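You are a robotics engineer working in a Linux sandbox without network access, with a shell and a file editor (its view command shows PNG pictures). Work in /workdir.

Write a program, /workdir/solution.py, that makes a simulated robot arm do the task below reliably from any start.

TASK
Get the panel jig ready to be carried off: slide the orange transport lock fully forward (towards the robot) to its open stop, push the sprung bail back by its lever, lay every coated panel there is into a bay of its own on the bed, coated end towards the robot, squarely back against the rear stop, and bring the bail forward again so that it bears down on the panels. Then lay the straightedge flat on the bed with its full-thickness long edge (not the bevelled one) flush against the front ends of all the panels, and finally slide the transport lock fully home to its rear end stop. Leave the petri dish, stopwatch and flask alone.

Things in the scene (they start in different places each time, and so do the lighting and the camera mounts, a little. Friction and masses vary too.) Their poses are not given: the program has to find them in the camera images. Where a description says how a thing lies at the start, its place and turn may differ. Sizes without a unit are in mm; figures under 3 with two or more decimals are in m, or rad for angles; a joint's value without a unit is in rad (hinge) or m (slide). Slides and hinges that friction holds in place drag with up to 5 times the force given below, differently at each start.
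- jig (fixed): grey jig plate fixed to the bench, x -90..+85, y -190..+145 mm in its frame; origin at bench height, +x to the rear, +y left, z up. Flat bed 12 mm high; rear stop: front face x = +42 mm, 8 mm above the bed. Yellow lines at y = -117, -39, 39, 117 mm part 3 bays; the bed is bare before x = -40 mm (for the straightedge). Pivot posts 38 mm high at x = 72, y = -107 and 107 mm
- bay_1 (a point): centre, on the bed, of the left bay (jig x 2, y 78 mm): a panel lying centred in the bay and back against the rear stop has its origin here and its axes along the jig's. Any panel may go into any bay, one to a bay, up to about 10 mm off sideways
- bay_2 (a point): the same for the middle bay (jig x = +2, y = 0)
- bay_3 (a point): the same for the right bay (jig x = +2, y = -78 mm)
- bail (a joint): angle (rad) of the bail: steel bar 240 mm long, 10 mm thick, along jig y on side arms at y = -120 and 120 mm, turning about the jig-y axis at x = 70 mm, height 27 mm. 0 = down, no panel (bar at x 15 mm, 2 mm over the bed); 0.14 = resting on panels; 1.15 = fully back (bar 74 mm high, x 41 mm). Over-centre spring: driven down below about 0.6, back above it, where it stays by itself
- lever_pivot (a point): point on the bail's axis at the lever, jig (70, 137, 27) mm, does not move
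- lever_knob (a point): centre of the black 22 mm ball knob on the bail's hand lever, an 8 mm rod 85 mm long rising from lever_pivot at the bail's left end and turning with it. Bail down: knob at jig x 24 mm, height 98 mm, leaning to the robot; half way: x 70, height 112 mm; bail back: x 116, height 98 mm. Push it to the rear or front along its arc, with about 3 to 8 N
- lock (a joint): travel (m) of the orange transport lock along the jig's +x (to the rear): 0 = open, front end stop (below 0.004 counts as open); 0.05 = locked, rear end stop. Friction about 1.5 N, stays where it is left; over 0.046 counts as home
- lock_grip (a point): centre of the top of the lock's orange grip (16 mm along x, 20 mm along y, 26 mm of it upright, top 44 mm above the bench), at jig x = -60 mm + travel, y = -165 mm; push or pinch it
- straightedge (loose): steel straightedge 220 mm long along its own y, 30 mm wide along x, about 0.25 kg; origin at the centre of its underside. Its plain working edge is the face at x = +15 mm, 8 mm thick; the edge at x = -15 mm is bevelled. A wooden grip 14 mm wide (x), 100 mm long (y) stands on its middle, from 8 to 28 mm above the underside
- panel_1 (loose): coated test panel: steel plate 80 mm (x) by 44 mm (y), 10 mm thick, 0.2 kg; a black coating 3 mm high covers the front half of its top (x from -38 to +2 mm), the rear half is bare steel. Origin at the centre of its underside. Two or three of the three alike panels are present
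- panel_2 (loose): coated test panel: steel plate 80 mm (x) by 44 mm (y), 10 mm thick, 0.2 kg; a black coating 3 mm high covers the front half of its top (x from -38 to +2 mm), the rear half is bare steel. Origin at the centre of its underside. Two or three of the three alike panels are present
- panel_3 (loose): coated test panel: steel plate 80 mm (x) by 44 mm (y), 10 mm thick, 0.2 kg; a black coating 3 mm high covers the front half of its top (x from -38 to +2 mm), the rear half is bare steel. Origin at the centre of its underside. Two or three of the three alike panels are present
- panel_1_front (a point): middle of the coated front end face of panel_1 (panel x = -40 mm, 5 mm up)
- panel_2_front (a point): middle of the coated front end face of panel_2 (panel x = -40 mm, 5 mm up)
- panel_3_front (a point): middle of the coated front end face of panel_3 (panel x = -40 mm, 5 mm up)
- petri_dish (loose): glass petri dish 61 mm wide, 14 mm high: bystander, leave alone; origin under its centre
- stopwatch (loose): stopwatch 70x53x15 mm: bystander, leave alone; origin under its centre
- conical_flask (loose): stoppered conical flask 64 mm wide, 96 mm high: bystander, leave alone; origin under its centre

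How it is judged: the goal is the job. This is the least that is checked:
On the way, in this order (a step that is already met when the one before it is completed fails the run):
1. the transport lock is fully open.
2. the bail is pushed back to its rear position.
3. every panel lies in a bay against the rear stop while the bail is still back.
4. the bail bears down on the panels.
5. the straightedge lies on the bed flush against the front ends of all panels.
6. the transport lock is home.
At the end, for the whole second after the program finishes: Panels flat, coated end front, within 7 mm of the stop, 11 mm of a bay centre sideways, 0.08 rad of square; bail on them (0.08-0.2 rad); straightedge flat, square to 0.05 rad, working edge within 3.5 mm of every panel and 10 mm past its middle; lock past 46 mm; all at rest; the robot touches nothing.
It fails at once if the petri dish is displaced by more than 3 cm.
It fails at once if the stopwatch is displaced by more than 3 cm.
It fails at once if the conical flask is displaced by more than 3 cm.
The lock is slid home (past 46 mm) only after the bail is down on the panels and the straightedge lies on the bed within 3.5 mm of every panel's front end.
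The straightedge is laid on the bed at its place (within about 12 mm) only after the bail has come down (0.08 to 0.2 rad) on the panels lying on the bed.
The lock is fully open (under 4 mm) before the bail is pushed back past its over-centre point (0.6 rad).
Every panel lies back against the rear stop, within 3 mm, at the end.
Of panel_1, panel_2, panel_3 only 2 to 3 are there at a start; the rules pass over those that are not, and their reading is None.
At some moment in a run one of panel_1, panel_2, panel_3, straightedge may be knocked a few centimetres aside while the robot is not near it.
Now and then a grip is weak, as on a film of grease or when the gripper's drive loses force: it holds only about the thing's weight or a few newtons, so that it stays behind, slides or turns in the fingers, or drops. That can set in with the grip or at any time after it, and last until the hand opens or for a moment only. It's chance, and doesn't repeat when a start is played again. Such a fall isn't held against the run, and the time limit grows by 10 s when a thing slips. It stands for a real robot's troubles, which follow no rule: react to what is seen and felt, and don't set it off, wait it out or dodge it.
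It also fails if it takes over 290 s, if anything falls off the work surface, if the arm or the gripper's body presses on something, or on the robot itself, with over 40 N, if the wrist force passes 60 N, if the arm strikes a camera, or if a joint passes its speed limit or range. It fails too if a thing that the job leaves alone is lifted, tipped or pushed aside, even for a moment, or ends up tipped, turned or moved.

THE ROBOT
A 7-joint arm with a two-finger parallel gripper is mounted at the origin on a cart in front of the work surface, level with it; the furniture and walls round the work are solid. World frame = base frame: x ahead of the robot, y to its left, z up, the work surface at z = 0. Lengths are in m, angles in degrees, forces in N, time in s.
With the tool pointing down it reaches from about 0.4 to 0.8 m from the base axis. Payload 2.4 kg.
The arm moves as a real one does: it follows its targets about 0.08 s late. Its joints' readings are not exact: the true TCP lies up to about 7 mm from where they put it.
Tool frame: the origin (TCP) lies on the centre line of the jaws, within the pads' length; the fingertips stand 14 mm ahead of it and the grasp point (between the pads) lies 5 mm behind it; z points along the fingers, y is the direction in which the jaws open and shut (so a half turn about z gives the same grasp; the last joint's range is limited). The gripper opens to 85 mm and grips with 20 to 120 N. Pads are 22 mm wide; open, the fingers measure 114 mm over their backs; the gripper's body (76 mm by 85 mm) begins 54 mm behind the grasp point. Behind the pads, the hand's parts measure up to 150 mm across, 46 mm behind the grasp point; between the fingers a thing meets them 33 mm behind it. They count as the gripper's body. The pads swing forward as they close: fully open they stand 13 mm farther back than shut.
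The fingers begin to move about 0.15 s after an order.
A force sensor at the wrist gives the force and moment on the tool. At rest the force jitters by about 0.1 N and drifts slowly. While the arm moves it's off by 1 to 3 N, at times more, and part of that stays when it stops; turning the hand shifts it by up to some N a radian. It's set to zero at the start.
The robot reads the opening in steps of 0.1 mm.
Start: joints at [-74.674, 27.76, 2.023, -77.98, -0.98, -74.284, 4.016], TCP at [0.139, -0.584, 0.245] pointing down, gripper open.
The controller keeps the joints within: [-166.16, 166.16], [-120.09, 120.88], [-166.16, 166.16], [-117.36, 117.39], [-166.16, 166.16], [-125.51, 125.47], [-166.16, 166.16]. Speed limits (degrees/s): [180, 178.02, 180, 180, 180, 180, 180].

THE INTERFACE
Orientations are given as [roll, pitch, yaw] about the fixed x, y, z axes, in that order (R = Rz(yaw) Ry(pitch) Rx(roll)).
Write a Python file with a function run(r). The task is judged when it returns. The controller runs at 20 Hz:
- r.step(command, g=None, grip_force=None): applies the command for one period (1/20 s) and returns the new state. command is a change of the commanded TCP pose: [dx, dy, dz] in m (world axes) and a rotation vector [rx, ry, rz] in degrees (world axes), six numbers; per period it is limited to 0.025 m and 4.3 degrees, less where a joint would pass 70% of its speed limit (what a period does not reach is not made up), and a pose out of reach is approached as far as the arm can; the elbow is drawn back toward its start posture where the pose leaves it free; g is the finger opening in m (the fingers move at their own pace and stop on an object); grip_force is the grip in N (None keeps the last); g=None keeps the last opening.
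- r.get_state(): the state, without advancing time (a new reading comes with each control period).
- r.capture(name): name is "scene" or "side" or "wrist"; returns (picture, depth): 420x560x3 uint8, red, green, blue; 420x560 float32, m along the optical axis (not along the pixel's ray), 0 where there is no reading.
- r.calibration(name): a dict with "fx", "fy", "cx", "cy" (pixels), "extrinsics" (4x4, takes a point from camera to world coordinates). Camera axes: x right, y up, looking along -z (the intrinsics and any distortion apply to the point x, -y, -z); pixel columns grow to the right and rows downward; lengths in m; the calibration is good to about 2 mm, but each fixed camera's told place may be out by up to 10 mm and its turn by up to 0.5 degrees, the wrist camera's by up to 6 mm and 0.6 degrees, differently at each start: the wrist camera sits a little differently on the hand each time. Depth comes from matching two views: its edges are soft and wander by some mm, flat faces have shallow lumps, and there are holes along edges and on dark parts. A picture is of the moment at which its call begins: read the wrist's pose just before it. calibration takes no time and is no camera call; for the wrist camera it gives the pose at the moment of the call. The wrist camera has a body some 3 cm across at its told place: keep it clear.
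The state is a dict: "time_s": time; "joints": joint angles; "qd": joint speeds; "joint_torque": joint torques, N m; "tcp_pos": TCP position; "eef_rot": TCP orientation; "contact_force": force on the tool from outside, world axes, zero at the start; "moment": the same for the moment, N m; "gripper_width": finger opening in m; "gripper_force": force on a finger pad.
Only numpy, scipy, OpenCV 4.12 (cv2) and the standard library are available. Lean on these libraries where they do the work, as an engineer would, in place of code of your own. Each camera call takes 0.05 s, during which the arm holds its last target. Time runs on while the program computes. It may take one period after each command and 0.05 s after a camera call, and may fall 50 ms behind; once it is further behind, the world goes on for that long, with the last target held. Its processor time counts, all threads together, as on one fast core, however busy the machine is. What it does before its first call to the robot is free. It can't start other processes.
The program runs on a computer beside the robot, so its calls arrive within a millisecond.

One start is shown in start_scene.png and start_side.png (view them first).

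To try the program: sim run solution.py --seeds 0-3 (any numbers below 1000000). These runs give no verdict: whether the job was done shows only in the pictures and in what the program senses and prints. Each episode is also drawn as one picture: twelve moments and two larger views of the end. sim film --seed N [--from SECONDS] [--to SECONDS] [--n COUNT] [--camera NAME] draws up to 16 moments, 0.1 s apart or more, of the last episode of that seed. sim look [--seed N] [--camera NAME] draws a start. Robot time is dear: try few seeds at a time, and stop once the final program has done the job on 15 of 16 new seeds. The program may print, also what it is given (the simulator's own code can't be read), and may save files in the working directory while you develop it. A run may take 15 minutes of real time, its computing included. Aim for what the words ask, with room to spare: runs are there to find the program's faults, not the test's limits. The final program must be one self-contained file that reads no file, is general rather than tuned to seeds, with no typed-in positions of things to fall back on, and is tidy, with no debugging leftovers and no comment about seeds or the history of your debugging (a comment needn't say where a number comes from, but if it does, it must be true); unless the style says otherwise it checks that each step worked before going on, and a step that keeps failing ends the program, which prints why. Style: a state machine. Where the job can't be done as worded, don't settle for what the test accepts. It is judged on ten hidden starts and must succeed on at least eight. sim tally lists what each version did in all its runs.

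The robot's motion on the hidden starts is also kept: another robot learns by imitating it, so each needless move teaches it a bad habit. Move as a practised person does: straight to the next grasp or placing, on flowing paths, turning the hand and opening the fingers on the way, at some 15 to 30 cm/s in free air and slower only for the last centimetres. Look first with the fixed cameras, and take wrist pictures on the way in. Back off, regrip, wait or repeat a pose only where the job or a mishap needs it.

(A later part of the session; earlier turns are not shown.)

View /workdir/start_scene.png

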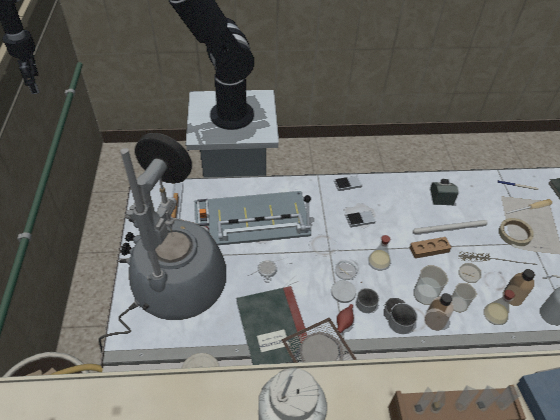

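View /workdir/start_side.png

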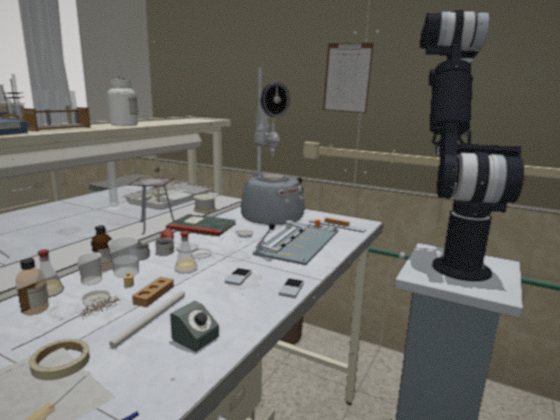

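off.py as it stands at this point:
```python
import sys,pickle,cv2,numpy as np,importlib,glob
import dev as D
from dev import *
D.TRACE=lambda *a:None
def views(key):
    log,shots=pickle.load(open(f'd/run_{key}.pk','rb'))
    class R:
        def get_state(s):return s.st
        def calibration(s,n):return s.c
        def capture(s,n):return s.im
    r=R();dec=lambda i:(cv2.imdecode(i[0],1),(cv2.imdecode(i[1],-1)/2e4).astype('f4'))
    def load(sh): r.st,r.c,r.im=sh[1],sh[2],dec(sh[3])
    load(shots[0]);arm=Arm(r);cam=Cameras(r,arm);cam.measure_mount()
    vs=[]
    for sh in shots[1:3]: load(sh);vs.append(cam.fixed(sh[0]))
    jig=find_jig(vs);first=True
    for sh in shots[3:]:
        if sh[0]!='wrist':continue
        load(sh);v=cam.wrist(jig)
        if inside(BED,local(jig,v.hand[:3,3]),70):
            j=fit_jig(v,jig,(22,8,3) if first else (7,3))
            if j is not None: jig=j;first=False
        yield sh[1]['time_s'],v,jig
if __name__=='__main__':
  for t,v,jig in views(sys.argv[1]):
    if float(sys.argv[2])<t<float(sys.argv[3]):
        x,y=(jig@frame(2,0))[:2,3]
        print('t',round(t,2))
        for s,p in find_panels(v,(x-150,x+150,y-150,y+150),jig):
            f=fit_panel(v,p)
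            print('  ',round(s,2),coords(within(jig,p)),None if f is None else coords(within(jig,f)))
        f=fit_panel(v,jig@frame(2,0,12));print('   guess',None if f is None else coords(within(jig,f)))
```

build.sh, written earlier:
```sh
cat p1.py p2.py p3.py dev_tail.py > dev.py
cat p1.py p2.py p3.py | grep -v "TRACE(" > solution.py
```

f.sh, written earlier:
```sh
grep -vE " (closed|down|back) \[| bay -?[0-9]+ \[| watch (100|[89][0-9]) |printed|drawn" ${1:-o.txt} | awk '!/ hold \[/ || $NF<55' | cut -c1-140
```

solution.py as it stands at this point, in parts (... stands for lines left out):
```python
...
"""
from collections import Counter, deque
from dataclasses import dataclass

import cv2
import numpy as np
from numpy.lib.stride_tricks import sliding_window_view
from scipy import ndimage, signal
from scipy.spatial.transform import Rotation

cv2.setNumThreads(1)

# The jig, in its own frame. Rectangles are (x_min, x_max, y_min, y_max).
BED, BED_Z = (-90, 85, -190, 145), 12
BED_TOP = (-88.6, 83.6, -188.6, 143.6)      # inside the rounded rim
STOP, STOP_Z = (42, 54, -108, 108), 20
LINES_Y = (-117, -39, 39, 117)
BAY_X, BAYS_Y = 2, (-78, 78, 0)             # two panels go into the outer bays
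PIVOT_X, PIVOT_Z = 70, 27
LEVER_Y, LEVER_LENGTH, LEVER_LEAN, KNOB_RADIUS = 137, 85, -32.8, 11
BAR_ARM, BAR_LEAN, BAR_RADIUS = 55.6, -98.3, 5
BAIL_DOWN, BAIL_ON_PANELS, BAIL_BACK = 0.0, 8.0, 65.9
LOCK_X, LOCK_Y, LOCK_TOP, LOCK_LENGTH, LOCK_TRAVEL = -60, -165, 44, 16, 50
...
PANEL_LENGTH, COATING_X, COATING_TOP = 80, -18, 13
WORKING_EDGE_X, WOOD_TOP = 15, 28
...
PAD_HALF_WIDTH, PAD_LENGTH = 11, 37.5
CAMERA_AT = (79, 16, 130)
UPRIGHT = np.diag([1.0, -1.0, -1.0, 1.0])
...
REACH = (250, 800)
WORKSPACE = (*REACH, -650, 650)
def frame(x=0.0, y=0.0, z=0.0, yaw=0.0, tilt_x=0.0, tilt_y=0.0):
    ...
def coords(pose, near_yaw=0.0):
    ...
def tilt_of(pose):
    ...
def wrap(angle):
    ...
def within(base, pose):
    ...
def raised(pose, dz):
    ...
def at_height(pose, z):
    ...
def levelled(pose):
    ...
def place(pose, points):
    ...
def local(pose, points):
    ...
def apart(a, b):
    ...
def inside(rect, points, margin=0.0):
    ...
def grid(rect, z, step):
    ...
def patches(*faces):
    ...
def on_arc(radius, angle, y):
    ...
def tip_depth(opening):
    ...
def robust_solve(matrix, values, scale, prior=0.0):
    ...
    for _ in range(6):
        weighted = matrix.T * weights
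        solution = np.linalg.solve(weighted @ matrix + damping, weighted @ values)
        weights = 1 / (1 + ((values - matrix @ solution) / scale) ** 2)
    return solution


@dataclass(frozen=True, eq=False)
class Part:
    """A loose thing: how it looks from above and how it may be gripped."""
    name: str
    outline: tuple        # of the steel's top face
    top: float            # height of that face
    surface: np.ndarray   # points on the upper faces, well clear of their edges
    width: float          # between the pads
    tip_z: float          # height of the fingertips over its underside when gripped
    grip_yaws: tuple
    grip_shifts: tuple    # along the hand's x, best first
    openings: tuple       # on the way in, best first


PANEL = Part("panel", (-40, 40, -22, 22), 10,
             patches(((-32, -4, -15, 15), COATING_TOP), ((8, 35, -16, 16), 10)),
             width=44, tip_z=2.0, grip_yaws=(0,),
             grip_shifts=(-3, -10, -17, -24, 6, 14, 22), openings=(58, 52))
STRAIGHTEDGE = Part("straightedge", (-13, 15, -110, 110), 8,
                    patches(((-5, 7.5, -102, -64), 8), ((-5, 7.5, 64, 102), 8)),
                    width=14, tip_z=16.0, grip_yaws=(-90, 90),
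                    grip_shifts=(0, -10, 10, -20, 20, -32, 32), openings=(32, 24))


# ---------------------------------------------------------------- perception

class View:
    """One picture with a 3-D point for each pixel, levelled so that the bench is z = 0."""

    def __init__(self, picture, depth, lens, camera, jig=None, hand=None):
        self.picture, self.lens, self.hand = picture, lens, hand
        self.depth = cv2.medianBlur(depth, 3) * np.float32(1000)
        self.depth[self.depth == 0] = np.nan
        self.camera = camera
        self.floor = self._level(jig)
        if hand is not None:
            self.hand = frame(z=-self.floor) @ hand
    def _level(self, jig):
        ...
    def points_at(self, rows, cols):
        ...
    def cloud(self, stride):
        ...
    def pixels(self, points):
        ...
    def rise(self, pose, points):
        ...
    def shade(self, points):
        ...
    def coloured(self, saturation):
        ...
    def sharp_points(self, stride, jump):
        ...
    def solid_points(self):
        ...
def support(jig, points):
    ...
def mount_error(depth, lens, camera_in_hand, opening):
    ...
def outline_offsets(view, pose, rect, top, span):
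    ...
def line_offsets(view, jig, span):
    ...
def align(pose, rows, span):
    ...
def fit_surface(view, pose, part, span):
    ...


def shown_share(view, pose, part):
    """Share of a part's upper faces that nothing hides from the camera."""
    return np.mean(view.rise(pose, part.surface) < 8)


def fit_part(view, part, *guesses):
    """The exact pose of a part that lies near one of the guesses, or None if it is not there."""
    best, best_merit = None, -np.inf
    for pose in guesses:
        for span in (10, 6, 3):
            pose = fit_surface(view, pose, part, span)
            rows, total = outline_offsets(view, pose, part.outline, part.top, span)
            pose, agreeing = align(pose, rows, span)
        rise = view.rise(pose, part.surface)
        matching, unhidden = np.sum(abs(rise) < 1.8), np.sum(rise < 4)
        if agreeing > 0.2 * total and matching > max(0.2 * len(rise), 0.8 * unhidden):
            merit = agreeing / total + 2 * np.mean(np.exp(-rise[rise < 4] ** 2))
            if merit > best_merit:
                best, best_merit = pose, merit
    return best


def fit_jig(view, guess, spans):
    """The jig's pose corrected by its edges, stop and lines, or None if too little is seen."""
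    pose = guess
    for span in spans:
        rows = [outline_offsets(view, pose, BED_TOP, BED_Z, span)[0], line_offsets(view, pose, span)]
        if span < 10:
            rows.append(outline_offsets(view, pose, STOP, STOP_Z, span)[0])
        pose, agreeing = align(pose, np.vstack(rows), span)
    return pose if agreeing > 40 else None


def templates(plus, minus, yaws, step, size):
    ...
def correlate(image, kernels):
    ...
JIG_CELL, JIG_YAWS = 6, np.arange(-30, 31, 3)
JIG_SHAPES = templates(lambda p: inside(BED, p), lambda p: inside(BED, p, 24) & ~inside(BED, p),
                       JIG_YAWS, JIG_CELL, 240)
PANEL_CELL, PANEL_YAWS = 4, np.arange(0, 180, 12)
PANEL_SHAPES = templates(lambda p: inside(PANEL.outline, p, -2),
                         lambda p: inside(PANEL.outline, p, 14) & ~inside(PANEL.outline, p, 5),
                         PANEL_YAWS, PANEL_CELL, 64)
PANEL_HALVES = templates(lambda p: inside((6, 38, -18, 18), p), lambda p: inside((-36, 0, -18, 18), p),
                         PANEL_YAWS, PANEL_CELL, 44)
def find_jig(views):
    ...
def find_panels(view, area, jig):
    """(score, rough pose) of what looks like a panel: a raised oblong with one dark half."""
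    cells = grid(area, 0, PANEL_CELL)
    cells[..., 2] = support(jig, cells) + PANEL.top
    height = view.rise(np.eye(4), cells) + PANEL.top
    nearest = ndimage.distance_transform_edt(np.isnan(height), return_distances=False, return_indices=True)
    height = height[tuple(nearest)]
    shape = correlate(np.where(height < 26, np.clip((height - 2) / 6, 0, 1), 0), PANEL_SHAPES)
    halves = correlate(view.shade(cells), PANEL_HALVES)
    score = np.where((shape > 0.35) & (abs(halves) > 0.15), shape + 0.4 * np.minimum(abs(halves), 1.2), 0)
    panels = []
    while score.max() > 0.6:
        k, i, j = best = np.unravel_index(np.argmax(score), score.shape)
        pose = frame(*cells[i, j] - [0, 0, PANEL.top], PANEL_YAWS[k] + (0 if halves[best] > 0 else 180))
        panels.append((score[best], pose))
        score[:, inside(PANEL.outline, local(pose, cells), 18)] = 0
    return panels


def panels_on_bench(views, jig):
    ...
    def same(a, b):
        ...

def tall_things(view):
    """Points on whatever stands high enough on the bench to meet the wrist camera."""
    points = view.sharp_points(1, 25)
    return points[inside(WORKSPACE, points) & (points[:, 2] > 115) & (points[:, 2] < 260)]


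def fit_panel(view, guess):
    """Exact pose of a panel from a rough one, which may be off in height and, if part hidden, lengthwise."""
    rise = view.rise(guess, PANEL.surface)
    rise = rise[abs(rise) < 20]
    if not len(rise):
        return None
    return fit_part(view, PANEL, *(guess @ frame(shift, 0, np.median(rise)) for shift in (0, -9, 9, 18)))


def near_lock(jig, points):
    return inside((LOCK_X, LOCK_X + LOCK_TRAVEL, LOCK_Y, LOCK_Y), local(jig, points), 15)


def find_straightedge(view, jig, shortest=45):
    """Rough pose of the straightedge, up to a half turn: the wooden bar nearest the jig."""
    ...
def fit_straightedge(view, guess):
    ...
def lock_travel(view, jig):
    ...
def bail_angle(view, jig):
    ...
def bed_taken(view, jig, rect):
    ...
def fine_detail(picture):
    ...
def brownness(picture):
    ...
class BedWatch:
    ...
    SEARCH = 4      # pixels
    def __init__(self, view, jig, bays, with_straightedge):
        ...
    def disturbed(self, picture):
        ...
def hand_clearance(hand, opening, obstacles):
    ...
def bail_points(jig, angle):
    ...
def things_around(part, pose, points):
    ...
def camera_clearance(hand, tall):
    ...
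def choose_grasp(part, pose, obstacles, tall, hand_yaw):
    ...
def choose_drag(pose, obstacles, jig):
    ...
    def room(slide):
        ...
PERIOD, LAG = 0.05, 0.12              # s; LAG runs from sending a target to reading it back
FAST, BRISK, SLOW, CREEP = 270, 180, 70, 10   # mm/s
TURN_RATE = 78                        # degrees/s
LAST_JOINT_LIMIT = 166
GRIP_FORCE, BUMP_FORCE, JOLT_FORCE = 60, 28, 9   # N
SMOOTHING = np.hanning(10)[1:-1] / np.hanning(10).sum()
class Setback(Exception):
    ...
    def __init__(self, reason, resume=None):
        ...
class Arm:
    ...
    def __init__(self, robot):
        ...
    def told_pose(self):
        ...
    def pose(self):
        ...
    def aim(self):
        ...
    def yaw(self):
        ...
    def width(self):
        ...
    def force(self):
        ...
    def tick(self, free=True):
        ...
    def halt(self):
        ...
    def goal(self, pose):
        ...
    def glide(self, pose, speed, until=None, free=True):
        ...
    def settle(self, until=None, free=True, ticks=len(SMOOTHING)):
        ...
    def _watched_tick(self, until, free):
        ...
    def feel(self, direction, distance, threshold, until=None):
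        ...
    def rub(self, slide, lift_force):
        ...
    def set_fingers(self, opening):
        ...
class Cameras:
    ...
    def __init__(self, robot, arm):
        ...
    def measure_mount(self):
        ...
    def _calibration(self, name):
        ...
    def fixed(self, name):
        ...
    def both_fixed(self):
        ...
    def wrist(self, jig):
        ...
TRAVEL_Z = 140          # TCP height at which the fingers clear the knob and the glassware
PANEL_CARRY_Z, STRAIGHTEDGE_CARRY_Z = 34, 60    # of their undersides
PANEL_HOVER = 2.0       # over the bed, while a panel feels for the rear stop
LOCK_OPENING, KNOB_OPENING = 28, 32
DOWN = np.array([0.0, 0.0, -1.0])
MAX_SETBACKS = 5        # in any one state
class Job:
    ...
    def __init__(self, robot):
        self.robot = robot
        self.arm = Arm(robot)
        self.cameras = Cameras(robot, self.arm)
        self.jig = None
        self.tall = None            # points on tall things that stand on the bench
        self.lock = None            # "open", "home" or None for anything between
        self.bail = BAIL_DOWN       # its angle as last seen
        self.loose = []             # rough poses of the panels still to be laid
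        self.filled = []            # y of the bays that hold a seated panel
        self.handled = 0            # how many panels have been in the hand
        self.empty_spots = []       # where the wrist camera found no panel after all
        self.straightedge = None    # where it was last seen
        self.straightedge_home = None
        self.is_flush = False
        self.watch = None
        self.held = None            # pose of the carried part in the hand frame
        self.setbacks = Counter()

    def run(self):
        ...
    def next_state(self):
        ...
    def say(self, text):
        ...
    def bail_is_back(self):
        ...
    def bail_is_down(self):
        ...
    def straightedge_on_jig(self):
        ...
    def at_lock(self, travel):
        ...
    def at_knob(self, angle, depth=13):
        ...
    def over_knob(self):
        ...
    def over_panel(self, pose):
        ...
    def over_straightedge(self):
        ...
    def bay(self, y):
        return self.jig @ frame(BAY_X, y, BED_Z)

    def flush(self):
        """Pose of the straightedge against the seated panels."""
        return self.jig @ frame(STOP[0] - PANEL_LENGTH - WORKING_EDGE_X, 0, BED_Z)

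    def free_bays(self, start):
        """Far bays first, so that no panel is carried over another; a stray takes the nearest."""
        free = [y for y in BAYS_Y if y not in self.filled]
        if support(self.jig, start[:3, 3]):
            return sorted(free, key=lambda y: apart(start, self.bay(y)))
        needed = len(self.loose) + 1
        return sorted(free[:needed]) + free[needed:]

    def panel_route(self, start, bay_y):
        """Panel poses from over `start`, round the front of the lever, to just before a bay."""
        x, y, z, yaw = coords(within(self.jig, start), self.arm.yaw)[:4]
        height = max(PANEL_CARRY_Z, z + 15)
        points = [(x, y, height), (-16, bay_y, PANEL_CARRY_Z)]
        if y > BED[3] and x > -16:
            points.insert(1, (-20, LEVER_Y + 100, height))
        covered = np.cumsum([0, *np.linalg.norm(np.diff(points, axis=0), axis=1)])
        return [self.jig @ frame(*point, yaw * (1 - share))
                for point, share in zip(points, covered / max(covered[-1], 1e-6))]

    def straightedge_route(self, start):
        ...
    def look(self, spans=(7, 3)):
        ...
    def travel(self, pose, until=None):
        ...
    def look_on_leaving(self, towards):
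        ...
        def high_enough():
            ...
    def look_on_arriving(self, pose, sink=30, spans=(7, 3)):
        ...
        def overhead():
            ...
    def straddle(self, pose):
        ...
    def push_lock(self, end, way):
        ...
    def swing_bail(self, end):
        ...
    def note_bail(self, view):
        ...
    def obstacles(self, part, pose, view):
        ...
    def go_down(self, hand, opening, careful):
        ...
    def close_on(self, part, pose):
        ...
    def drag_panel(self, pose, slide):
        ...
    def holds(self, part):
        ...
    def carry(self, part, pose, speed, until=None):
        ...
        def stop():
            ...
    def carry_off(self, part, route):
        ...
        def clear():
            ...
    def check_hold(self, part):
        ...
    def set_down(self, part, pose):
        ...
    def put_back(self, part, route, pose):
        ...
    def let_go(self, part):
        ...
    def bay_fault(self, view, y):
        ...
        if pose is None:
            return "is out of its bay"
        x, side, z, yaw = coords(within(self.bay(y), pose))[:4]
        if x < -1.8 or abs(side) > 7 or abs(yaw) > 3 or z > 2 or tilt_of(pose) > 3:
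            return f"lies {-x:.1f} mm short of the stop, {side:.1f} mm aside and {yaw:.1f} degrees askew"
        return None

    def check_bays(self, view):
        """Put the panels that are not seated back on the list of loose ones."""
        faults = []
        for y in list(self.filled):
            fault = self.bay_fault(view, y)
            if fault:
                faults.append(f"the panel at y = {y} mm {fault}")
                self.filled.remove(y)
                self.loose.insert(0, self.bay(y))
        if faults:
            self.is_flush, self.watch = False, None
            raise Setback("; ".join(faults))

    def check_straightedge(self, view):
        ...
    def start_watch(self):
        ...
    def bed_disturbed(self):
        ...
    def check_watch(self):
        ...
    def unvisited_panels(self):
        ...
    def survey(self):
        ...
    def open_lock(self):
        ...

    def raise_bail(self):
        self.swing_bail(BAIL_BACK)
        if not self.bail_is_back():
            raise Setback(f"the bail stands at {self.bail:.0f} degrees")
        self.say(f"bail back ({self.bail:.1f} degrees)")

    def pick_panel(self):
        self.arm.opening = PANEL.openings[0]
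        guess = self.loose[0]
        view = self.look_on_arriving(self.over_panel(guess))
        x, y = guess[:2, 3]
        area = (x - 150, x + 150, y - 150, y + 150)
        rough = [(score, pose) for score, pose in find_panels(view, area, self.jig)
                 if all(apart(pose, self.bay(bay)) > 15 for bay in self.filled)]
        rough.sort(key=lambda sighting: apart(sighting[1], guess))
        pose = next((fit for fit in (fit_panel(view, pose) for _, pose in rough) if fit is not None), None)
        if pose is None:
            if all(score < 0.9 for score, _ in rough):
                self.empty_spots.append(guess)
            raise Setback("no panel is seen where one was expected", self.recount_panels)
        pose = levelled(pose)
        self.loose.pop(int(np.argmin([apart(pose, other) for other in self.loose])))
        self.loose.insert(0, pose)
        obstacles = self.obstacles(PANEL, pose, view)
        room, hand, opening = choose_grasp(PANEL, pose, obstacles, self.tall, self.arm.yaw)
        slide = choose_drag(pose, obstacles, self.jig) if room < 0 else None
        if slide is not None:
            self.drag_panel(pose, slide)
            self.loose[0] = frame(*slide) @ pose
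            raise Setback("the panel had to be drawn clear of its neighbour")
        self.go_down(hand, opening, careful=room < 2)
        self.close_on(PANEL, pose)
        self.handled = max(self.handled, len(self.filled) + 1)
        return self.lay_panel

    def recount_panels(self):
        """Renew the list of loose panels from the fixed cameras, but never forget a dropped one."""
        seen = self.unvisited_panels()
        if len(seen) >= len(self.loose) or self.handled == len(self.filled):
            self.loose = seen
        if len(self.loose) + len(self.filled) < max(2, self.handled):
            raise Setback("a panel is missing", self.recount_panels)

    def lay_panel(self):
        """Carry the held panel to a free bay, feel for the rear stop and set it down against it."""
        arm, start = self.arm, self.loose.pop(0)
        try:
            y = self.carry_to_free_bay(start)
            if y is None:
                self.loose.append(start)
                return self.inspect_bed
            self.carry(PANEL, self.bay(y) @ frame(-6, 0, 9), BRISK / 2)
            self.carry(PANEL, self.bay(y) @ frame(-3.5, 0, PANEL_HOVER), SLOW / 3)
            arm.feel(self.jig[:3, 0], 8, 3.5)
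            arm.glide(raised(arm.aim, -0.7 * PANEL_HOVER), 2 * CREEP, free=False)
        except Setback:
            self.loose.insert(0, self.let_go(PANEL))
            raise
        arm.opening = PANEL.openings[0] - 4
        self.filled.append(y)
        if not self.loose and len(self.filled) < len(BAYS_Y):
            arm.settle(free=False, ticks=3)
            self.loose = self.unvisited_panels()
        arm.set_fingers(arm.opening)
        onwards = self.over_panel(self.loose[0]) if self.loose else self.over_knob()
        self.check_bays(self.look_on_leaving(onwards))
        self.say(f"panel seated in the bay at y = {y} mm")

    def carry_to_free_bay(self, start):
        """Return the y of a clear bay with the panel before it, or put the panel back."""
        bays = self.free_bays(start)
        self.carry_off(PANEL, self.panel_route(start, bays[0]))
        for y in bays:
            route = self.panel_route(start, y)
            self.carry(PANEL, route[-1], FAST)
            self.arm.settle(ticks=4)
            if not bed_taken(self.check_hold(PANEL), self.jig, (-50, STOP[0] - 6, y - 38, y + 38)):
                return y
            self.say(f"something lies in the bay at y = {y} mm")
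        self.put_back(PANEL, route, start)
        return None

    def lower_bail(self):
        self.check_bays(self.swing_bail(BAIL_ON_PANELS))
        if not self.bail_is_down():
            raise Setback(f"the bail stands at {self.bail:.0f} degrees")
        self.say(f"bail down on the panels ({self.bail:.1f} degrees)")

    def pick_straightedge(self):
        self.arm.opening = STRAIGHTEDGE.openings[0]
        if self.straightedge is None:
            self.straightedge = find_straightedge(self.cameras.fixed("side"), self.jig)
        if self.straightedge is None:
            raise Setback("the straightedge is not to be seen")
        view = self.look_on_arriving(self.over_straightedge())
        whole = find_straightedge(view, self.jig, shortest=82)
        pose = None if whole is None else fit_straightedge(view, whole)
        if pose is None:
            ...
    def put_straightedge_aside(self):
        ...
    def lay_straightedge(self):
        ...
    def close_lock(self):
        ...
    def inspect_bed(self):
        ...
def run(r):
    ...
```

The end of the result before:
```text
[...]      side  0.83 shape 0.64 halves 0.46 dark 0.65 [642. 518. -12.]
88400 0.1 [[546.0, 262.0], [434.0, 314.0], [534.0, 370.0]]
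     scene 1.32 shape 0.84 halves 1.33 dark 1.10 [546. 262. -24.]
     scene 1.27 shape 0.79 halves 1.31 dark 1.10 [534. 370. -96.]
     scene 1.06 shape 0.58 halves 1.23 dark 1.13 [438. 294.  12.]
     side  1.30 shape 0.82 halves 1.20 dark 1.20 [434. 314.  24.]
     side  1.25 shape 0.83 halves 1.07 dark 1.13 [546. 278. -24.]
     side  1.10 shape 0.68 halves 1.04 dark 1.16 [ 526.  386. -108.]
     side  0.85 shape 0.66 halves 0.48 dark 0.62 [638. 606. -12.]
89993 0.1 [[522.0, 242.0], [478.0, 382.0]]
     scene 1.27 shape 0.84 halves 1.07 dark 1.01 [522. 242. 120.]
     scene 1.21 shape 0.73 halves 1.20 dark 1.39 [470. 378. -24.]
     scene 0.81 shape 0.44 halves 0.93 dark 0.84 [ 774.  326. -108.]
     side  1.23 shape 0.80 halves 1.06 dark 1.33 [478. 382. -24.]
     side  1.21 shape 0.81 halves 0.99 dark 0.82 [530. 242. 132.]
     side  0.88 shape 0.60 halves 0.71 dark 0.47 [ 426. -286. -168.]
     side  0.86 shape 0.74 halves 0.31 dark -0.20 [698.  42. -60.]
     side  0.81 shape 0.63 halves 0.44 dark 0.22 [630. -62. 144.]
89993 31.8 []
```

```bash
cd /workdir && cat > off6.py <<'EOF'
from off import *
src=open('off5.py').read();exec(src[src.index('def cands'):src.index('dec=')])
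for f in sorted(glob.glob('d/start_*')):
    d=pickle.load(open(f,'rb'))
    if f==sorted(glob.glob('d/start_*'))[0]:print(type(d),d.keys() if isinstance(d,dict) else len(d),[type(x) for x in d['scene']])
    vs=[]
    for n in('scene','side'):
        e=d[n];c=[x for x in e if isinstance(x,dict)][0];im=e[0] if isinstance(e[0],tuple) else e[:2]
        cam=np.array(c['extrinsics'],float);cam[:3,3]*=1000;vs.append(View(*im,c,cam))
    jig=find_jig(vs);P=panels_on_bench(vs,jig);print(f,len(P))
    for nm,v in zip(('scene','side'),vs):
        print('    ',nm,*['%s%.2f/%.2f'%('' if any(apart(p,q)<35 for q in P) else 'X',sh,h) for s,p,sh,h,dk in cands(v,WORKSPACE,None) if (s>.8 or any(apart(p,q)<35 for q in P)) and not inside(BED,local(jig,p[:3,3]),10)])
EOF
python3 off6.py
```

```text
<class 'dict'> dict_keys(['s', 'scene', 'side', 'wrist']) [<class 'tuple'>, <class 'dict'>]
d/start_1799215144709.pk 3
     scene 0.83/0.79 0.81/0.79 0.69/0.79
     side 0.84/0.96 0.74/0.96 0.75/0.84
d/start_1799215165702.pk 3
     scene 0.88/1.21 0.75/1.15 0.66/1.19 X0.35/1.13
     side 0.81/1.18 0.83/1.10 0.76/1.22
d/start_1799215165872.pk 2
     scene 0.73/1.09 0.55/1.06
     side 0.87/1.05 0.70/0.78 X0.65/0.68
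d/start_1799215166005.pk 2
     scene 0.84/1.12 0.75/1.02
     side 0.86/1.07 X0.80/0.15 X0.65/0.42 0.46/0.87
d/start_1799215167212.pk 3
     scene 0.87/0.84 0.86/0.82 0.60/0.90
     side 0.90/0.69 0.80/0.71 0.74/0.72 X0.63/0.45
d/start_1799215178592.pk 3
     scene 0.84/1.15 0.82/1.28 0.72/1.27 X0.49/1.24 X0.46/1.10
     side 0.89/1.03 0.84/1.10 0.81/1.16 X0.60/0.67 X0.55/0.70
d/start_1799215178617.pk 3
     scene 0.89/0.85 0.89/0.85 0.84/0.87
     side 0.83/1.19 0.79/1.04 0.78/1.00
d/start_1799215180663.pk 2
     scene 0.85/0.72 0.73/0.54
     side 0.80/1.10 0.72/1.16 X0.67/0.41 X0.59/0.57
d/start_1799215181772.pk 3
     scene 0.75/0.90 0.75/0.87 0.68/0.89
     side 0.88/0.66 0.84/0.68 0.65/0.74
d/start_1799215187203.pk 2
     scene 0.78/0.78 0.58/0.28
     side 0.83/0.37 0.74/0.55
d/start_1799215187219.pk 2
     scene 0.86/1.17 0.82/1.23 X0.60/0.58
     side 0.89/0.64 0.87/0.61
d/start_1799215189336.pk 2
     scene 0.87/1.24 0.74/1.16
     side 0.82/0.42 0.69/0.73 0.47/0.62
```

```bash
cd /workdir && cp p1.py p1.bak && cp p3.py p3.bak && python3 - <<'EOF'
def sub(s,a,b):
    assert s.count(a)==1,a
    return s.replace(a,b)
def between(s,a,b): return s[s.index(a):s.index(b,s.index(a))]
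s=open('p1.py').read()
s=sub(s,between(s,"def fit_part(view, part, *guesses):","def fit_jig"),'''@dataclass(frozen=True, eq=False)
class Fit:
    """A part's pose, and how well its outline and its upper faces agree with a view (0 to 1)."""
    pose: np.ndarray
    outline: float
    surface: float

    def merit(self):
        return self.outline + 2 * self.surface


def fits_from(view, part, guesses):
    """Refine each guess at a part's pose, and yield those that the view bears out."""
    for pose in guesses:
        for span in (10, 6, 3):
            pose = fit_surface(view, pose, part, span)
            rows, total = outline_offsets(view, pose, part.outline, part.top, span)
            pose, agreeing = align(pose, rows, span)
        rise = view.rise(pose, part.surface)
        unhidden = rise[rise < 4]
        if agreeing > 0.2 * total and np.sum(abs(rise) < 1.8) > max(0.2 * len(rise), 0.8 * len(unhidden)):
            yield Fit(pose, agreeing / total, np.mean(np.exp(-unhidden ** 2)))


def fit_part(view, part, *guesses):
    """The exact pose of a part that lies near one of the guesses, or None if it is not there."""
    best = max(fits_from(view, part, guesses), key=Fit.merit, default=None)
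    return None if best is None else best.pose


''')
s=sub(s,'''    score = np.where((shape > 0.35) & (abs(halves) > 0.15), shape + 0.4 * np.minimum(abs(halves), 1.2), 0)
''','''    contrast = np.interp(abs(halves), (0, 0.4, 1.2), (-0.2, 0.16, 0.48))
    score = np.where((shape > 0.35) & (abs(halves) > 0.15), shape + contrast, 0)
''')
s=sub(s,'''        score[:, inside(PANEL.outline, local(pose, cells), 18)] = 0
''','''        if view.hand is None:
            score[:, inside(PANEL.outline, local(pose, cells), 18)] = 0
        else:
            # Panels that touch can be read in more than one way; the exact fit decides.
            alike = abs(wrap(2 * (PANEL_YAWS - PANEL_YAWS[k]))) < 100
            score[alike[:, None, None] & inside(PANEL.outline, local(pose, cells), 8)] = 0
''')
s=sub(s,between(s,"def fit_panel(view, guess):","def near_lock"),'''def panel_fits(view, guesses):
    """Fits from rough poses, which may be off in height and, if part hidden, lengthwise."""
    for guess in guesses:
        rise = view.rise(guess, PANEL.surface)
        rise = rise[abs(rise) < 20]
        starts = [guess @ frame(shift, 0, np.median(rise)) for shift in (0, -9, 9, 18)] if len(rise) else []
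        # A flat thing fits too when tilted, but it lacks the step up to the coating.
        yield from (fit for fit in fits_from(view, PANEL, starts) if fit.surface > 0.79)


def distinct_panels(view, guesses, jig):
    """Exact poses of panels near the guesses; of fits that overlap, the best one counts."""
    fits = []
    for fit in panel_fits(view, guesses):
        if fit.outline > 0.85 and not support(jig, fit.pose[:3, 3]):
            return [levelled(fit.pose)]     # it lies free on the bench, so the others do not matter
        fits.append(fit)
    panels = []
    for fit in sorted(fits, key=Fit.merit, reverse=True):
        face = place(fit.pose, PANEL.surface)
        if all(np.mean(inside(PANEL.outline, local(other, face))) < 0.25 for other in panels):
            panels.append(levelled(fit.pose))
    return panels


def bay_area(y):
    """The part of the bed that a panel and the fingers need on the way into a bay."""
    return -50, STOP[0] - 6, y - 38, y + 38


''')
s=sub(s,"from scipy import ndimage, signal\n","from scipy import ndimage, optimize, signal\n")
open('p1.py','w').write(s)

s=open('p3.py').read()
s=sub(s,'''        self.empty_spots = []       # where''','''        self.vacated = []           # places on the bench from which a panel has been taken
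        self.empty_spots = []       # where''')
s=sub(s,between(s,"    def free_bays(self, start):","    def panel_route"),'''    def free_bays(self, start, others):
        """The bays that neither a seated panel nor one of the `others` blocks, best first.

        Far bays come first, so that no panel is carried over another; a stray takes the nearest.
        """
        bays = [y for y in BAYS_Y if y not in self.filled]
        if support(self.jig, start[:3, 3]):
            bays.sort(key=lambda y: apart(start, self.bay(y)))
        else:
            bays[:len(others) + 1] = sorted(bays[:len(others) + 1])
        faces = [place(within(self.jig, pose), grid(PANEL.outline, 0, 4)) for pose in others]
        return [y for y in bays if not any(inside(bay_area(y), face).any() for face in faces)]

''')
s=sub(s,between(s,"    def pick_panel(self):","    def recount_panels"),'''    def pick_panel(self):
        self.arm.opening = PANEL.openings[0]
        view = self.look_on_arriving(self.over_panel(self.loose[0]))
        if support(self.jig, self.loose[0][:3, 3]):
            self.check_bays(view)
        first = min(self.sight_loose_panels(view), key=lambda index: self.awkwardness(index, view))
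        pose = self.loose.pop(first)
        self.loose.insert(0, pose)
        TRACE('found', coords(within(self.jig, pose)))
        obstacles = self.obstacles(PANEL, pose, view)
        room, hand, opening = choose_grasp(PANEL, pose, obstacles, self.tall, self.arm.yaw)
        TRACE('grasp', room, coords(within(pose, hand)), opening)
        slide = choose_drag(pose, obstacles, self.jig) if room < 0 else None
        if slide is not None:
            TRACE('drag', slide)
            self.drag_panel(pose, slide)
            self.loose[0] = frame(*slide) @ pose
            raise Setback("the panel had to be drawn clear of its neighbour")
        self.go_down(hand, opening, careful=room < 2)
        self.close_on(PANEL, pose)
        self.setbacks["pick_panel"] = 0
        self.handled = max(self.handled, len(self.filled) + 1)
        if pose[2, 3] < 3:
            self.vacated.append(pose)
        return self.lay_panel

    def sight_loose_panels(self, view):
        """Put exact poses into the list of loose panels, and return the indices of those seen."""
        guess = self.loose[0]
        x, y = guess[:2, 3]
        rough = find_panels(view, (x - 150, x + 150, y - 150, y + 150), self.jig)
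        rough.sort(key=lambda sighting: apart(sighting[1], guess) - 100 * sighting[0])
        guesses = [pose for _, pose in rough] + [pose for pose in self.loose if apart(pose, guess) < 150]
        seen = [pose for pose in distinct_panels(view, guesses, self.jig)
                if all(apart(pose, self.bay(bay)) > 15 for bay in self.filled)]
        if not seen:
            if self.setbacks["pick_panel"] > 1 or all(score < 0.9 for score, _ in rough):
                self.empty_spots.append(guess)
            raise Setback("no panel is seen where one was expected", self.recount_panels)
        indices, matches = optimize.linear_sum_assignment([[apart(a, b) for b in seen] for a in self.loose])
        for index, match in zip(indices, matches):
            self.loose[index] = seen[match]
        return indices

    def awkwardness(self, index, view):
        """Sort key that puts first a loose panel with room for the fingers and a bay to go to."""
        pose, others = self.loose[index], self.loose[:index] + self.loose[index + 1:]
        room = choose_grasp(PANEL, pose, self.obstacles(PANEL, pose, view), self.tall, self.arm.yaw)[0]
        return room < 0, not self.free_bays(pose, others), room < 2, index

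''')
s=sub(s,'''            if y is None:
                self.loose.append(start)
                return self.inspect_bed
''','''            if y is None:
                return self.park_panel
''')
s=sub(s,between(s,"    def carry_to_free_bay(self, start):","    def lower_bail"),'''    def carry_to_free_bay(self, start):
        """Return the y of a clear bay with the panel before it, or None if no bay is clear."""
        bays = self.free_bays(start, self.loose)
        self.carry_off(PANEL, self.panel_route(start, bays[0] if bays else max(BAYS_Y)))
        for y in bays:
            self.carry(PANEL, self.panel_route(start, y)[-1], FAST)
            self.arm.settle(ticks=4)
            if not bed_taken(self.check_hold(PANEL), self.jig, bay_area(y)):
                return y
            self.say(f"something lies in the bay at y = {y} mm")
        return None

    def park_panel(self):
        """Leave the held panel on the bench until the others have been put right."""
        try:
            if not self.vacated:
                raise Setback("no place on the bench is known to be free")
            self.put_back(PANEL, self.panel_route(self.vacated[-1], max(BAYS_Y)), self.vacated[-1])
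        except Setback:
            self.loose.insert(0, self.let_go(PANEL))
            raise
        self.loose.append(self.vacated.pop())
        raise Setback("no bay was clear", self.inspect_bed)

''')
open('p3.py','w').write(s)
EOF
sh build.sh; awk 'length>110' solution.py; python3 -m pyflakes solution.py
cat > off7.py <<'EOF'
from off import *
import time
for key,ts in (('01255',(10.38,17.77,25.68,39.27,43.98,48.88,54.17,59.12,63.92,67.72,74.33,79.38,85.7,86.3)),('59417',(12.32,21.07,28.88,34.68,41.58,45.68,54.58)),('88400',(10.74,13.14,18.44,24,28.74,34.3,39.34)),('06468',(10.8,18,26.45)),('06629',(10.78,18.88))):
  for t,v,jig in views(key):
    if min(abs(t-a) for a in ts)>.16:continue
    x,y=v.hand[:2,3];guess=frame(x,y);t0=time.process_time()
    rough=find_panels(v,(x-150,x+150,y-150,y+150),jig);rough.sort(key=lambda s:apart(s[1],guess)-100*s[0])
    P=distinct_panels(v,[p for _,p in rough],jig)
    print(key,'%.2f'%t,'%3.0f ms'%(1e3*(time.process_time()-t0)),*[coords(within(jig,p))[:4] for p in P])
EOF
python3 off7.py; python3 off5.py | grep -v '^  '; python3 off6.py | grep pk
```

```text
01255 10.32  25 ms [  7.7 289.9   0.4 -51. ]
01255 17.73  24 ms [ 37.1 385.9   0.3 116.9]
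01255 25.62  27 ms [ 62.7 515.3   0.2   7.6]
01255 39.23 174 ms [-45.1  37.2  12.2   5.1] [  1.7 -79.2  12.2   0.1] [ 0.3 -2.9 12.2  4.5]
01255 43.92  98 ms [  2.  -78.9  12.2   0.3] [ 0.2 -2.8 12.2  4.6] [-45.4  37.4  12.2   5.6]
01255 48.83 223 ms [-33.9  -8.5  12.1   4.7] [-44.5  37.6  12.1   5.4] [  2.3 -79.   12.1   0.9]
01255 54.12 201 ms [-44.5  37.5  12.2   5.6] [-54.8 -34.   12.2   5.2] [  1.9 -79.1  12.1   0.1]
01255 59.08 231 ms [-44.1  38.   12.2   4.4] [ 1.4 77.  18.  -0.7] [  2.6 -79.   12.1   1.1]
01255 63.88 233 ms [-4.2  0.9 19.3 -0.9] [  2.  -79.   12.2   0.5] [-41.9  36.6  12.1   4.3]
01255 67.67 181 ms [-4.9  0.5 19.2 -0.5] [  2.2 -79.2  12.    1.2] [-41.4  37.5  12.2   5.5]
01255 74.28 176 ms [ 1.4 -0.8 12.3 -0.8] [ -15.3 -107.    12.2  -42.6]
01255 79.33 251 ms [ -48.8 -109.9   12.2  -42.3] [ 2.  -1.  12.2 -1.3] [ 15.  -73.9  17.2 -43.5]
01255 85.72 232 ms [ 2.4 77.5 12.2 -0.2] [ 2.2 -0.2 12.3  0.6]
01255 86.27 227 ms [ 15.3 -73.3  17.  -44. ] [ 0.1 -0.1 12.3 -0.4] [ 1.7 77.9 12.3  0.7]
59417 12.28  25 ms [131.2 330.3   0.2 102.9]
59417 21.02  24 ms [   7.1  427.9    0.3 -153.9]
59417 28.83 128 ms
59417 34.63 102 ms
59417 41.53 155 ms
59417 45.63  90 ms
59417 54.53  11 ms
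88400 10.69  22 ms [ 58.9 216.2   0.2 -26.2]
88400 13.09  25 ms [ 58.6 216.2   0.2 -26.2]
88400 18.39  89 ms [ -2.  -78.5  12.1   0. ]
88400 23.94  24 ms [-45.5 261.9   0.2  13.4]
88400 28.69 190 ms [-1.4  0.6 12.1  0.1] [  1.7 -76.7  12.   -0.2]
88400 34.24  22 ms [ 54.  326.9   0.3 -98.6]
88400 39.29 226 ms [ 1.7  0.1 12.1  1. ] [-3.  78.8 12.3  0.1] [  2.4 -76.9  12.1   0.4]
06468 10.75  22 ms [ 33.3 255.9   0.1  -9.7]
06468 17.95  23 ms [ -97.6  363.4    0.3 -115.6]
06468 26.40  20 ms [  20.4  392.4    0.2 -179.6]
06629 10.73  24 ms [-84.1 240.9   0.3 -29.7]
06629 18.83  27 ms [  41.3  405.9    0.3 -145.1]
01255 0.1 [[494.0, 342.0], [518.0, 470.0], [466.0, 246.0]]
01255 85.8 []
06468 0.1 [[498.0, 462.0], [386.0, 414.0], [510.0, 326.0]]
06629 0.1 [[378.0, 262.0], [498.0, 434.0]]
06629 24.9 []
58035 0.1 [[522.0, 266.0], [538.0, 430.0], [434.0, 214.0]]
59417 0.1 [[590.0, 374.0], [454.0, 466.0]]
59417 27.1 []
73746 0.1 [[386.0, 334.0], [526.0, 382.0]]
73746 31.1 []
88400 0.1 [[546.0, 262.0], [434.0, 314.0], [534.0, 370.0]]
89993 0.1 [[522.0, 242.0], [478.0, 382.0]]
89993 31.8 []
d/start_1799215144709.pk 3
d/start_1799215165702.pk 3
d/start_1799215165872.pk 2
d/start_1799215166005.pk 2
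d/start_1799215167212.pk 3
d/start_1799215178592.pk 3
d/start_1799215178617.pk 3
d/start_1799215180663.pk 2
d/start_1799215181772.pk 3
d/start_1799215187203.pk 2
d/start_1799215187219.pk 2
d/start_1799215189336.pk 2
```

```bash
cd /workdir && cat > off8.py <<'EOF'
from off import *
import time
for f in sorted(glob.glob('d/run_*')):
  key=f[6:11]
  for t,v,jig in views(key):
    h=local(jig,v.hand[:3,3])
    if not(40<h[2]<56 and -30<h[0]<-8 and abs(h[1])<90 and abs(coords(within(jig,v.hand))[3])<8):continue
    y=78*round(h[1]/78);o=[]
    for n in BAYS_Y:
        if abs(n-y)==78:
            b=jig@frame(2,n,12);t0=time.process_time();p=fit_part(v,PANEL,b)
            r=v.rise(b,PANEL.surface)
            o.append('| %d shown %.2f bare %.2f %s'%(n,shown_share(v,b,PANEL),np.mean(r<-6),None if p is None else coords(within(b,p))[:4]))
    print(key,'%.1f'%t,y,*o)
EOF
python3 off8.py
```

```text
01255 13.6 -78 | 0 shown 0.78 bare 0.78 None
01255 21.1 0 | -78 shown 0.78 bare 0.00 [ 0.3 -1.4 -0.   0.7] | 78 shown 0.78 bare 0.76 None
01255 56.5 0 | -78 shown 0.76 bare 0.00 [ 0.3 -1.1 -0.   0.2] | 78 shown 0.78 bare 0.78 None
01255 57.0 78 | 0 shown 0.76 bare 0.73 None
01255 61.3 78 | 0 shown 0.76 bare 0.75 None
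01255 61.9 0 | -78 shown 0.77 bare 0.00 [ 0.3 -1.3 -0.   0.5] | 78 shown 0.76 bare 0.76 None
01255 82.2 -78 | 0 shown 0.78 bare 0.00 [-0.4 -1.2  0.  -0.8]
01255 83.0 78 | 0 shown 0.65 bare 0.00 [-0.1 -0.1  0.  -0.1]
06468 14.0 -78 | 0 shown 0.78 bare 0.78 None
06468 21.9 0 | -78 shown 0.73 bare 0.00 [-0.2 -1.4  0.   1.1] | 78 shown 0.77 bare 0.76 None
06468 30.6 78 | 0 shown 0.72 bare 0.00 [ 0.5  0.7 -0.1  1.6]
06629 13.8 -78 | 0 shown 0.77 bare 0.76 None
06629 23.4 78 | 0 shown 0.74 bare 0.73 None
58035 28.9 -78 | 0 shown 0.74 bare 0.72 None
58035 36.1 0 | -78 shown 0.77 bare 0.00 [ 0.1  0.3 -0.1  0.6] | 78 shown 0.74 bare 0.74 None
59417 16.0 -78 | 0 shown 0.72 bare 0.70 None
59417 25.5 78 | 0 shown 0.74 bare 0.73 None
73746 22.5 78 | 0 shown 0.83 bare 0.80 None
73746 29.7 -78 | 0 shown 0.78 bare 0.77 None
88400 16.4 -78 | 0 shown 0.74 bare 0.74 None
88400 20.4 -78 | 0 shown 0.75 bare 0.74 None
88400 26.8 0 | -78 shown 0.69 bare 0.00 [ 0.   1.5 -0.1  0.7] | 78 shown 0.78 bare 0.77 None
88400 30.5 0 | -78 shown 0.57 bare 0.00 [-0.8  1.3 -0.1  0.5] | 78 shown 0.70 bare 0.70 None
88400 30.7 0 | -78 shown 0.70 bare 0.00 [ 0.2  1.4 -0.1  0.4] | 78 shown 0.75 bare 0.74 None
88400 41.1 78 | 0 shown 0.63 bare 0.00 [ 0.7 -0.1 -0.   0.8]
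88400 41.3 78 | 0 shown 0.71 bare 0.00 [ 0.2 -0.  -0.2  0.7]
89993 30.4 -78 | 0 shown 0.77 bare 0.76 None
```

```bash
cd /workdir && python3 - <<'EOF'
def sub(s,a,b):
    assert s.count(a)==1,a
    return s.replace(a,b)
s=open('p1.py').read()
s=sub(s,'''        if fit.outline > 0.85 and not support(jig, fit.pose[:3, 3]):
            return [levelled(fit.pose)]     # it lies free on the bench, so the others do not matter
        fits.append(fit)
''','''        fits.append(fit)
        if fit.outline > 0.85 and not support(jig, fit.pose[:3, 3]):
            break       # it lies free on the bench, so the other guesses do not matter
''')
open('p1.py','w').write(s)
s=open('p3.py').read()
s=sub(s,'''            if not bed_taken(self.check_hold(PANEL), self.jig, bay_area(y)):
                return y
            self.say(f"something lies in the bay at y = {y} mm")
''','''            if self.bay_is_clear(self.check_hold(PANEL), y):
                return y
            self.say(f"the way into the bay at y = {y} mm may be blocked")
''')
s=sub(s,'''    def check_bays(self, view):
''','''    def bay_is_clear(self, view, y):
        """Whether nothing lies in a bay; a neighbour that has left its own may be hidden under the hand."""
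        deserted = any(np.mean(view.rise(self.bay(other), PANEL.surface) < -6) > 0.2
                       for other in self.filled if abs(other - y) <= max(BAYS_Y))
        return not deserted and not bed_taken(view, self.jig, bay_area(y))

    def check_bays(self, view):
''')
open('p3.py','w').write(s)
EOF
sh build.sh; awk 'length>110' solution.py; python3 -m pyflakes solution.py
cat > park_tail.py <<'EOF'

_clear = Job.bay_is_clear
def _blocked_once(self, view, y):
    if len(self.filled) == 2 and not getattr(self, "_once", False):
        self._once = True
        return False
    return _clear(self, view, y)
Job.bay_is_clear = _blocked_once
EOF
cat dev.py park_tail.py > park.py
sim run dev.py --seeds 208,212 > o2.txt 2>&1; sh f.sh o2.txt; sim run park.py --seeds 205 > o4.txt 2>&1; sh f.sh o4.txt
```

```text
seed 208: ran (70.76 s, 0.76 s of it while the program computed)
  peaks (forces smoothed over 0.04 s; joint_speed as a share of its limit): {'wrist_N': 20.4, 'joint_speed': 0.59}
    KEY 01255
      0.0 s  found the jig and 3 panels
      5.8 s  lock open (0.6 mm)
      9.4 s  bail back (65.5 degrees)
          10.44 found [  8.2 289.8   0.3 -51.8  -0.    0. ]
          10.44 grasp 15.3 [-3.   0.  13.8  0.  -0.  -0. ] 58
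     16.0 s  panel seated in the bay at y = -78 mm
          17.84 found [ 37.3 385.9   0.3 117.1  -0.    0. ]
          17.84 grasp 58.3 [-3.  -0.  13.8  0.   0.   0. ] 58
     23.4 s  panel seated in the bay at y = 0 mm
          25.49 found [ 63.3 515.5   0.2   7.5  -0.    0. ]
          25.49 grasp 42.0 [-3.   0.  13.8  0.  -0.   0. ] 58
     31.2 s  panel seated in the bay at y = 78 mm
     34.5 s  bail down on the panels (8.5 degrees)
          36.24 found [ 480.4 -279.9    0.4   92.6    0.3   -0.1] 2.9
          36.24 grasp 18.5 [  0.   -0.   30.4 -90.    0.    0. ] 32
          37.24 watch 68 84
     37.2 s  pick_straightedge: something on the bed has moved
          38.79 bay 78 None 0.9
     38.7 s  inspect_bed: the panel at y = 0 mm lies 1.8 mm short of the stop, -3.2 mm aside and 4.4 degrees askew; the panel at y = 78 mm i
     42.1 s  bail back (65.5 degrees)
          43.59 found [-45.8  36.7  12.2   5.5  -0.    0. ]
          43.59 grasp 5.5 [-10.    0.   13.8   0.   -0.    0. ] 58
     48.1 s  panel seated in the bay at y = 78 mm
          48.75 found [ 0.  -3.3 12.1  5.3 -0.   0. ]
          48.75 grasp 5.1 [-3.   0.  13.8  0.  -0.   0. ] 58
     53.0 s  panel seated in the bay at y = 0 mm
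     56.2 s  bail down on the panels (8.5 degrees)
          57.90 found [ 480.6 -279.9    0.3   92.4    1.1   -0.1] 0.2
          57.90 grasp 19.1 [  0.   -0.   30.4 -90.    0.    0. ] 32
          64.75 edge [ 0.1 -0.1  0.2  0.   0.  -1.2]
     64.7 s  straightedge flush (widest gap -0.1 mm)
     69.1 s  lock home (50.5 mm)
     69.1 s  the jig is ready to be carried off
seed 212: ran (53.38 s, 0.78 s of it while the program computed)
  peaks (forces smoothed over 0.04 s; joint_speed as a share of its limit): {'wrist_N': 24.49, 'joint_speed': 0.53}
    KEY 59417
      0.0 s  found the jig and 2 panels
      6.1 s  lock open (0.7 mm)
      9.7 s  bail back (65.5 degrees)
          12.41 found [131.7 329.9   0.2 103.2  -0.    0. ]
          12.41 grasp 22.5 [-3.  -0.  13.8  0.   0.   0. ] 58
          14.16 hold [ 0.  -0.3 -0.2  0.4 -0.6  0. ] 42.7 39.3
          16.11 hold [-0.   0.1  0.1 -0.4 -0.2 -0.4] 42.7 39.2
     18.6 s  panel seated in the bay at y = -78 mm
          21.46 found [   6.4  428.     0.3 -153.9   -0.     0. ]
          21.46 grasp 78.7 [-3.   0.  13.8  0.   0.  -0. ] 58
     28.4 s  panel seated in the bay at y = 78 mm
     31.7 s  bail down on the panels (8.5 degrees)
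          33.73 found [ 532.7 -293.     0.5   89.6   -0.7    0.1] 1.3
          33.73 grasp 31.5 [ -0.   20.   30.4 -90.    0.    0. ] 32
     41.0 s  lay_straightedge: the straightedge has slipped in the fingers
          41.73 found [426.5  31.   12.1   4.5   0.   -0.2] 0.7
          41.73 grasp 34.9 [  0.    0.   30.4 -90.   -0.    0. ] 32
          47.18 edge [ 0.2 -0.8  0.2  0.1  0.  -0.6]
     47.1 s  straightedge flush (widest gap -0.1 mm)
          48.88 watch 73 73
     51.6 s  lock home (50.4 mm)
     51.6 s  the jig is ready to be carried off
2 run
seed 205: ran (74.07 s, 0.52 s of it while the program computed)
  peaks (forces smoothed over 0.04 s; joint_speed as a share of its limit): {'wrist_N': 19.0, 'joint_speed': 0.5}
    KEY 64242
      0.0 s  found the jig and 3 panels
      5.6 s  lock open (0.5 mm)
      9.2 s  bail back (65.5 degrees)
          13.23 found [  -3.1  256.1    0.2 -154.3   -0.     0. ]
          13.23 grasp 42.8 [-3.  -0.  13.8  0.   0.  -0. ] 58
     15.7 s  lay_panel: the panel slipped out of the fingers
          16.83 found [  -5.9  248.9    0.3 -166.3   -0.     0. ]
          16.83 grasp 42.2 [-3.   0.  13.8  0.   0.  -0. ] 58
          18.63 hold [-0.6 -0.1 -0.2 -0.8 -0.   0. ] 42.8 35.5
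          21.23 hold [-0.1 -0.1 -0.  -0.3 -0.8 -0.5] 42.8 35.5
     23.8 s  panel seated in the bay at y = -78 mm
          25.83 found [ -9.5 423.3   0.3 -28.9  -0.    0. ]
          25.83 grasp 27.5 [-3.   0.  13.8  0.  -0.   0. ] 58
          31.53 bay -78 None 0.8
     31.5 s  lay_panel: the panel at y = -78 mm is out of its bay
          32.32 found [  1.7 -94.7  12.1   0.9  -0.    0. ]
          32.32 grasp 5.2 [-3.   0.  13.8  0.  -0.   0. ] 58
     36.4 s  panel seated in the bay at y = -78 mm
          38.82 found [ 13.1 531.6   0.2 124.3  -0.    0. ]
          38.82 grasp 43.1 [-3.  -0.  13.8  0.   0.   0. ] 58
     42.3 s  the way into the bay at y = 78 mm may be blocked
     45.7 s  park_panel: no bay was clear
          50.72 found [ 15.2 532.7   0.3 124.6  -0.    0. ]
          50.72 grasp 43.8 [-3.   0.  13.8  0.   0.   0. ] 58
     56.5 s  panel seated in the bay at y = 78 mm
     59.8 s  bail down on the panels (8.5 degrees)
          61.52 found [ 444.8 -269.8    0.2   93.4   -0.1   -0.1] 1.8
          61.52 grasp 27.3 [  0.   -0.   30.4 -90.    0.    0. ] 32
          68.22 edge [ 0.1 -0.1  0.1 -0.1 -0.  -0.7]
     68.2 s  straightedge flush (widest gap 0.1 mm)
     72.4 s  lock home (50.0 mm)
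     72.4 s  the jig is ready to be carried off
1 run
```

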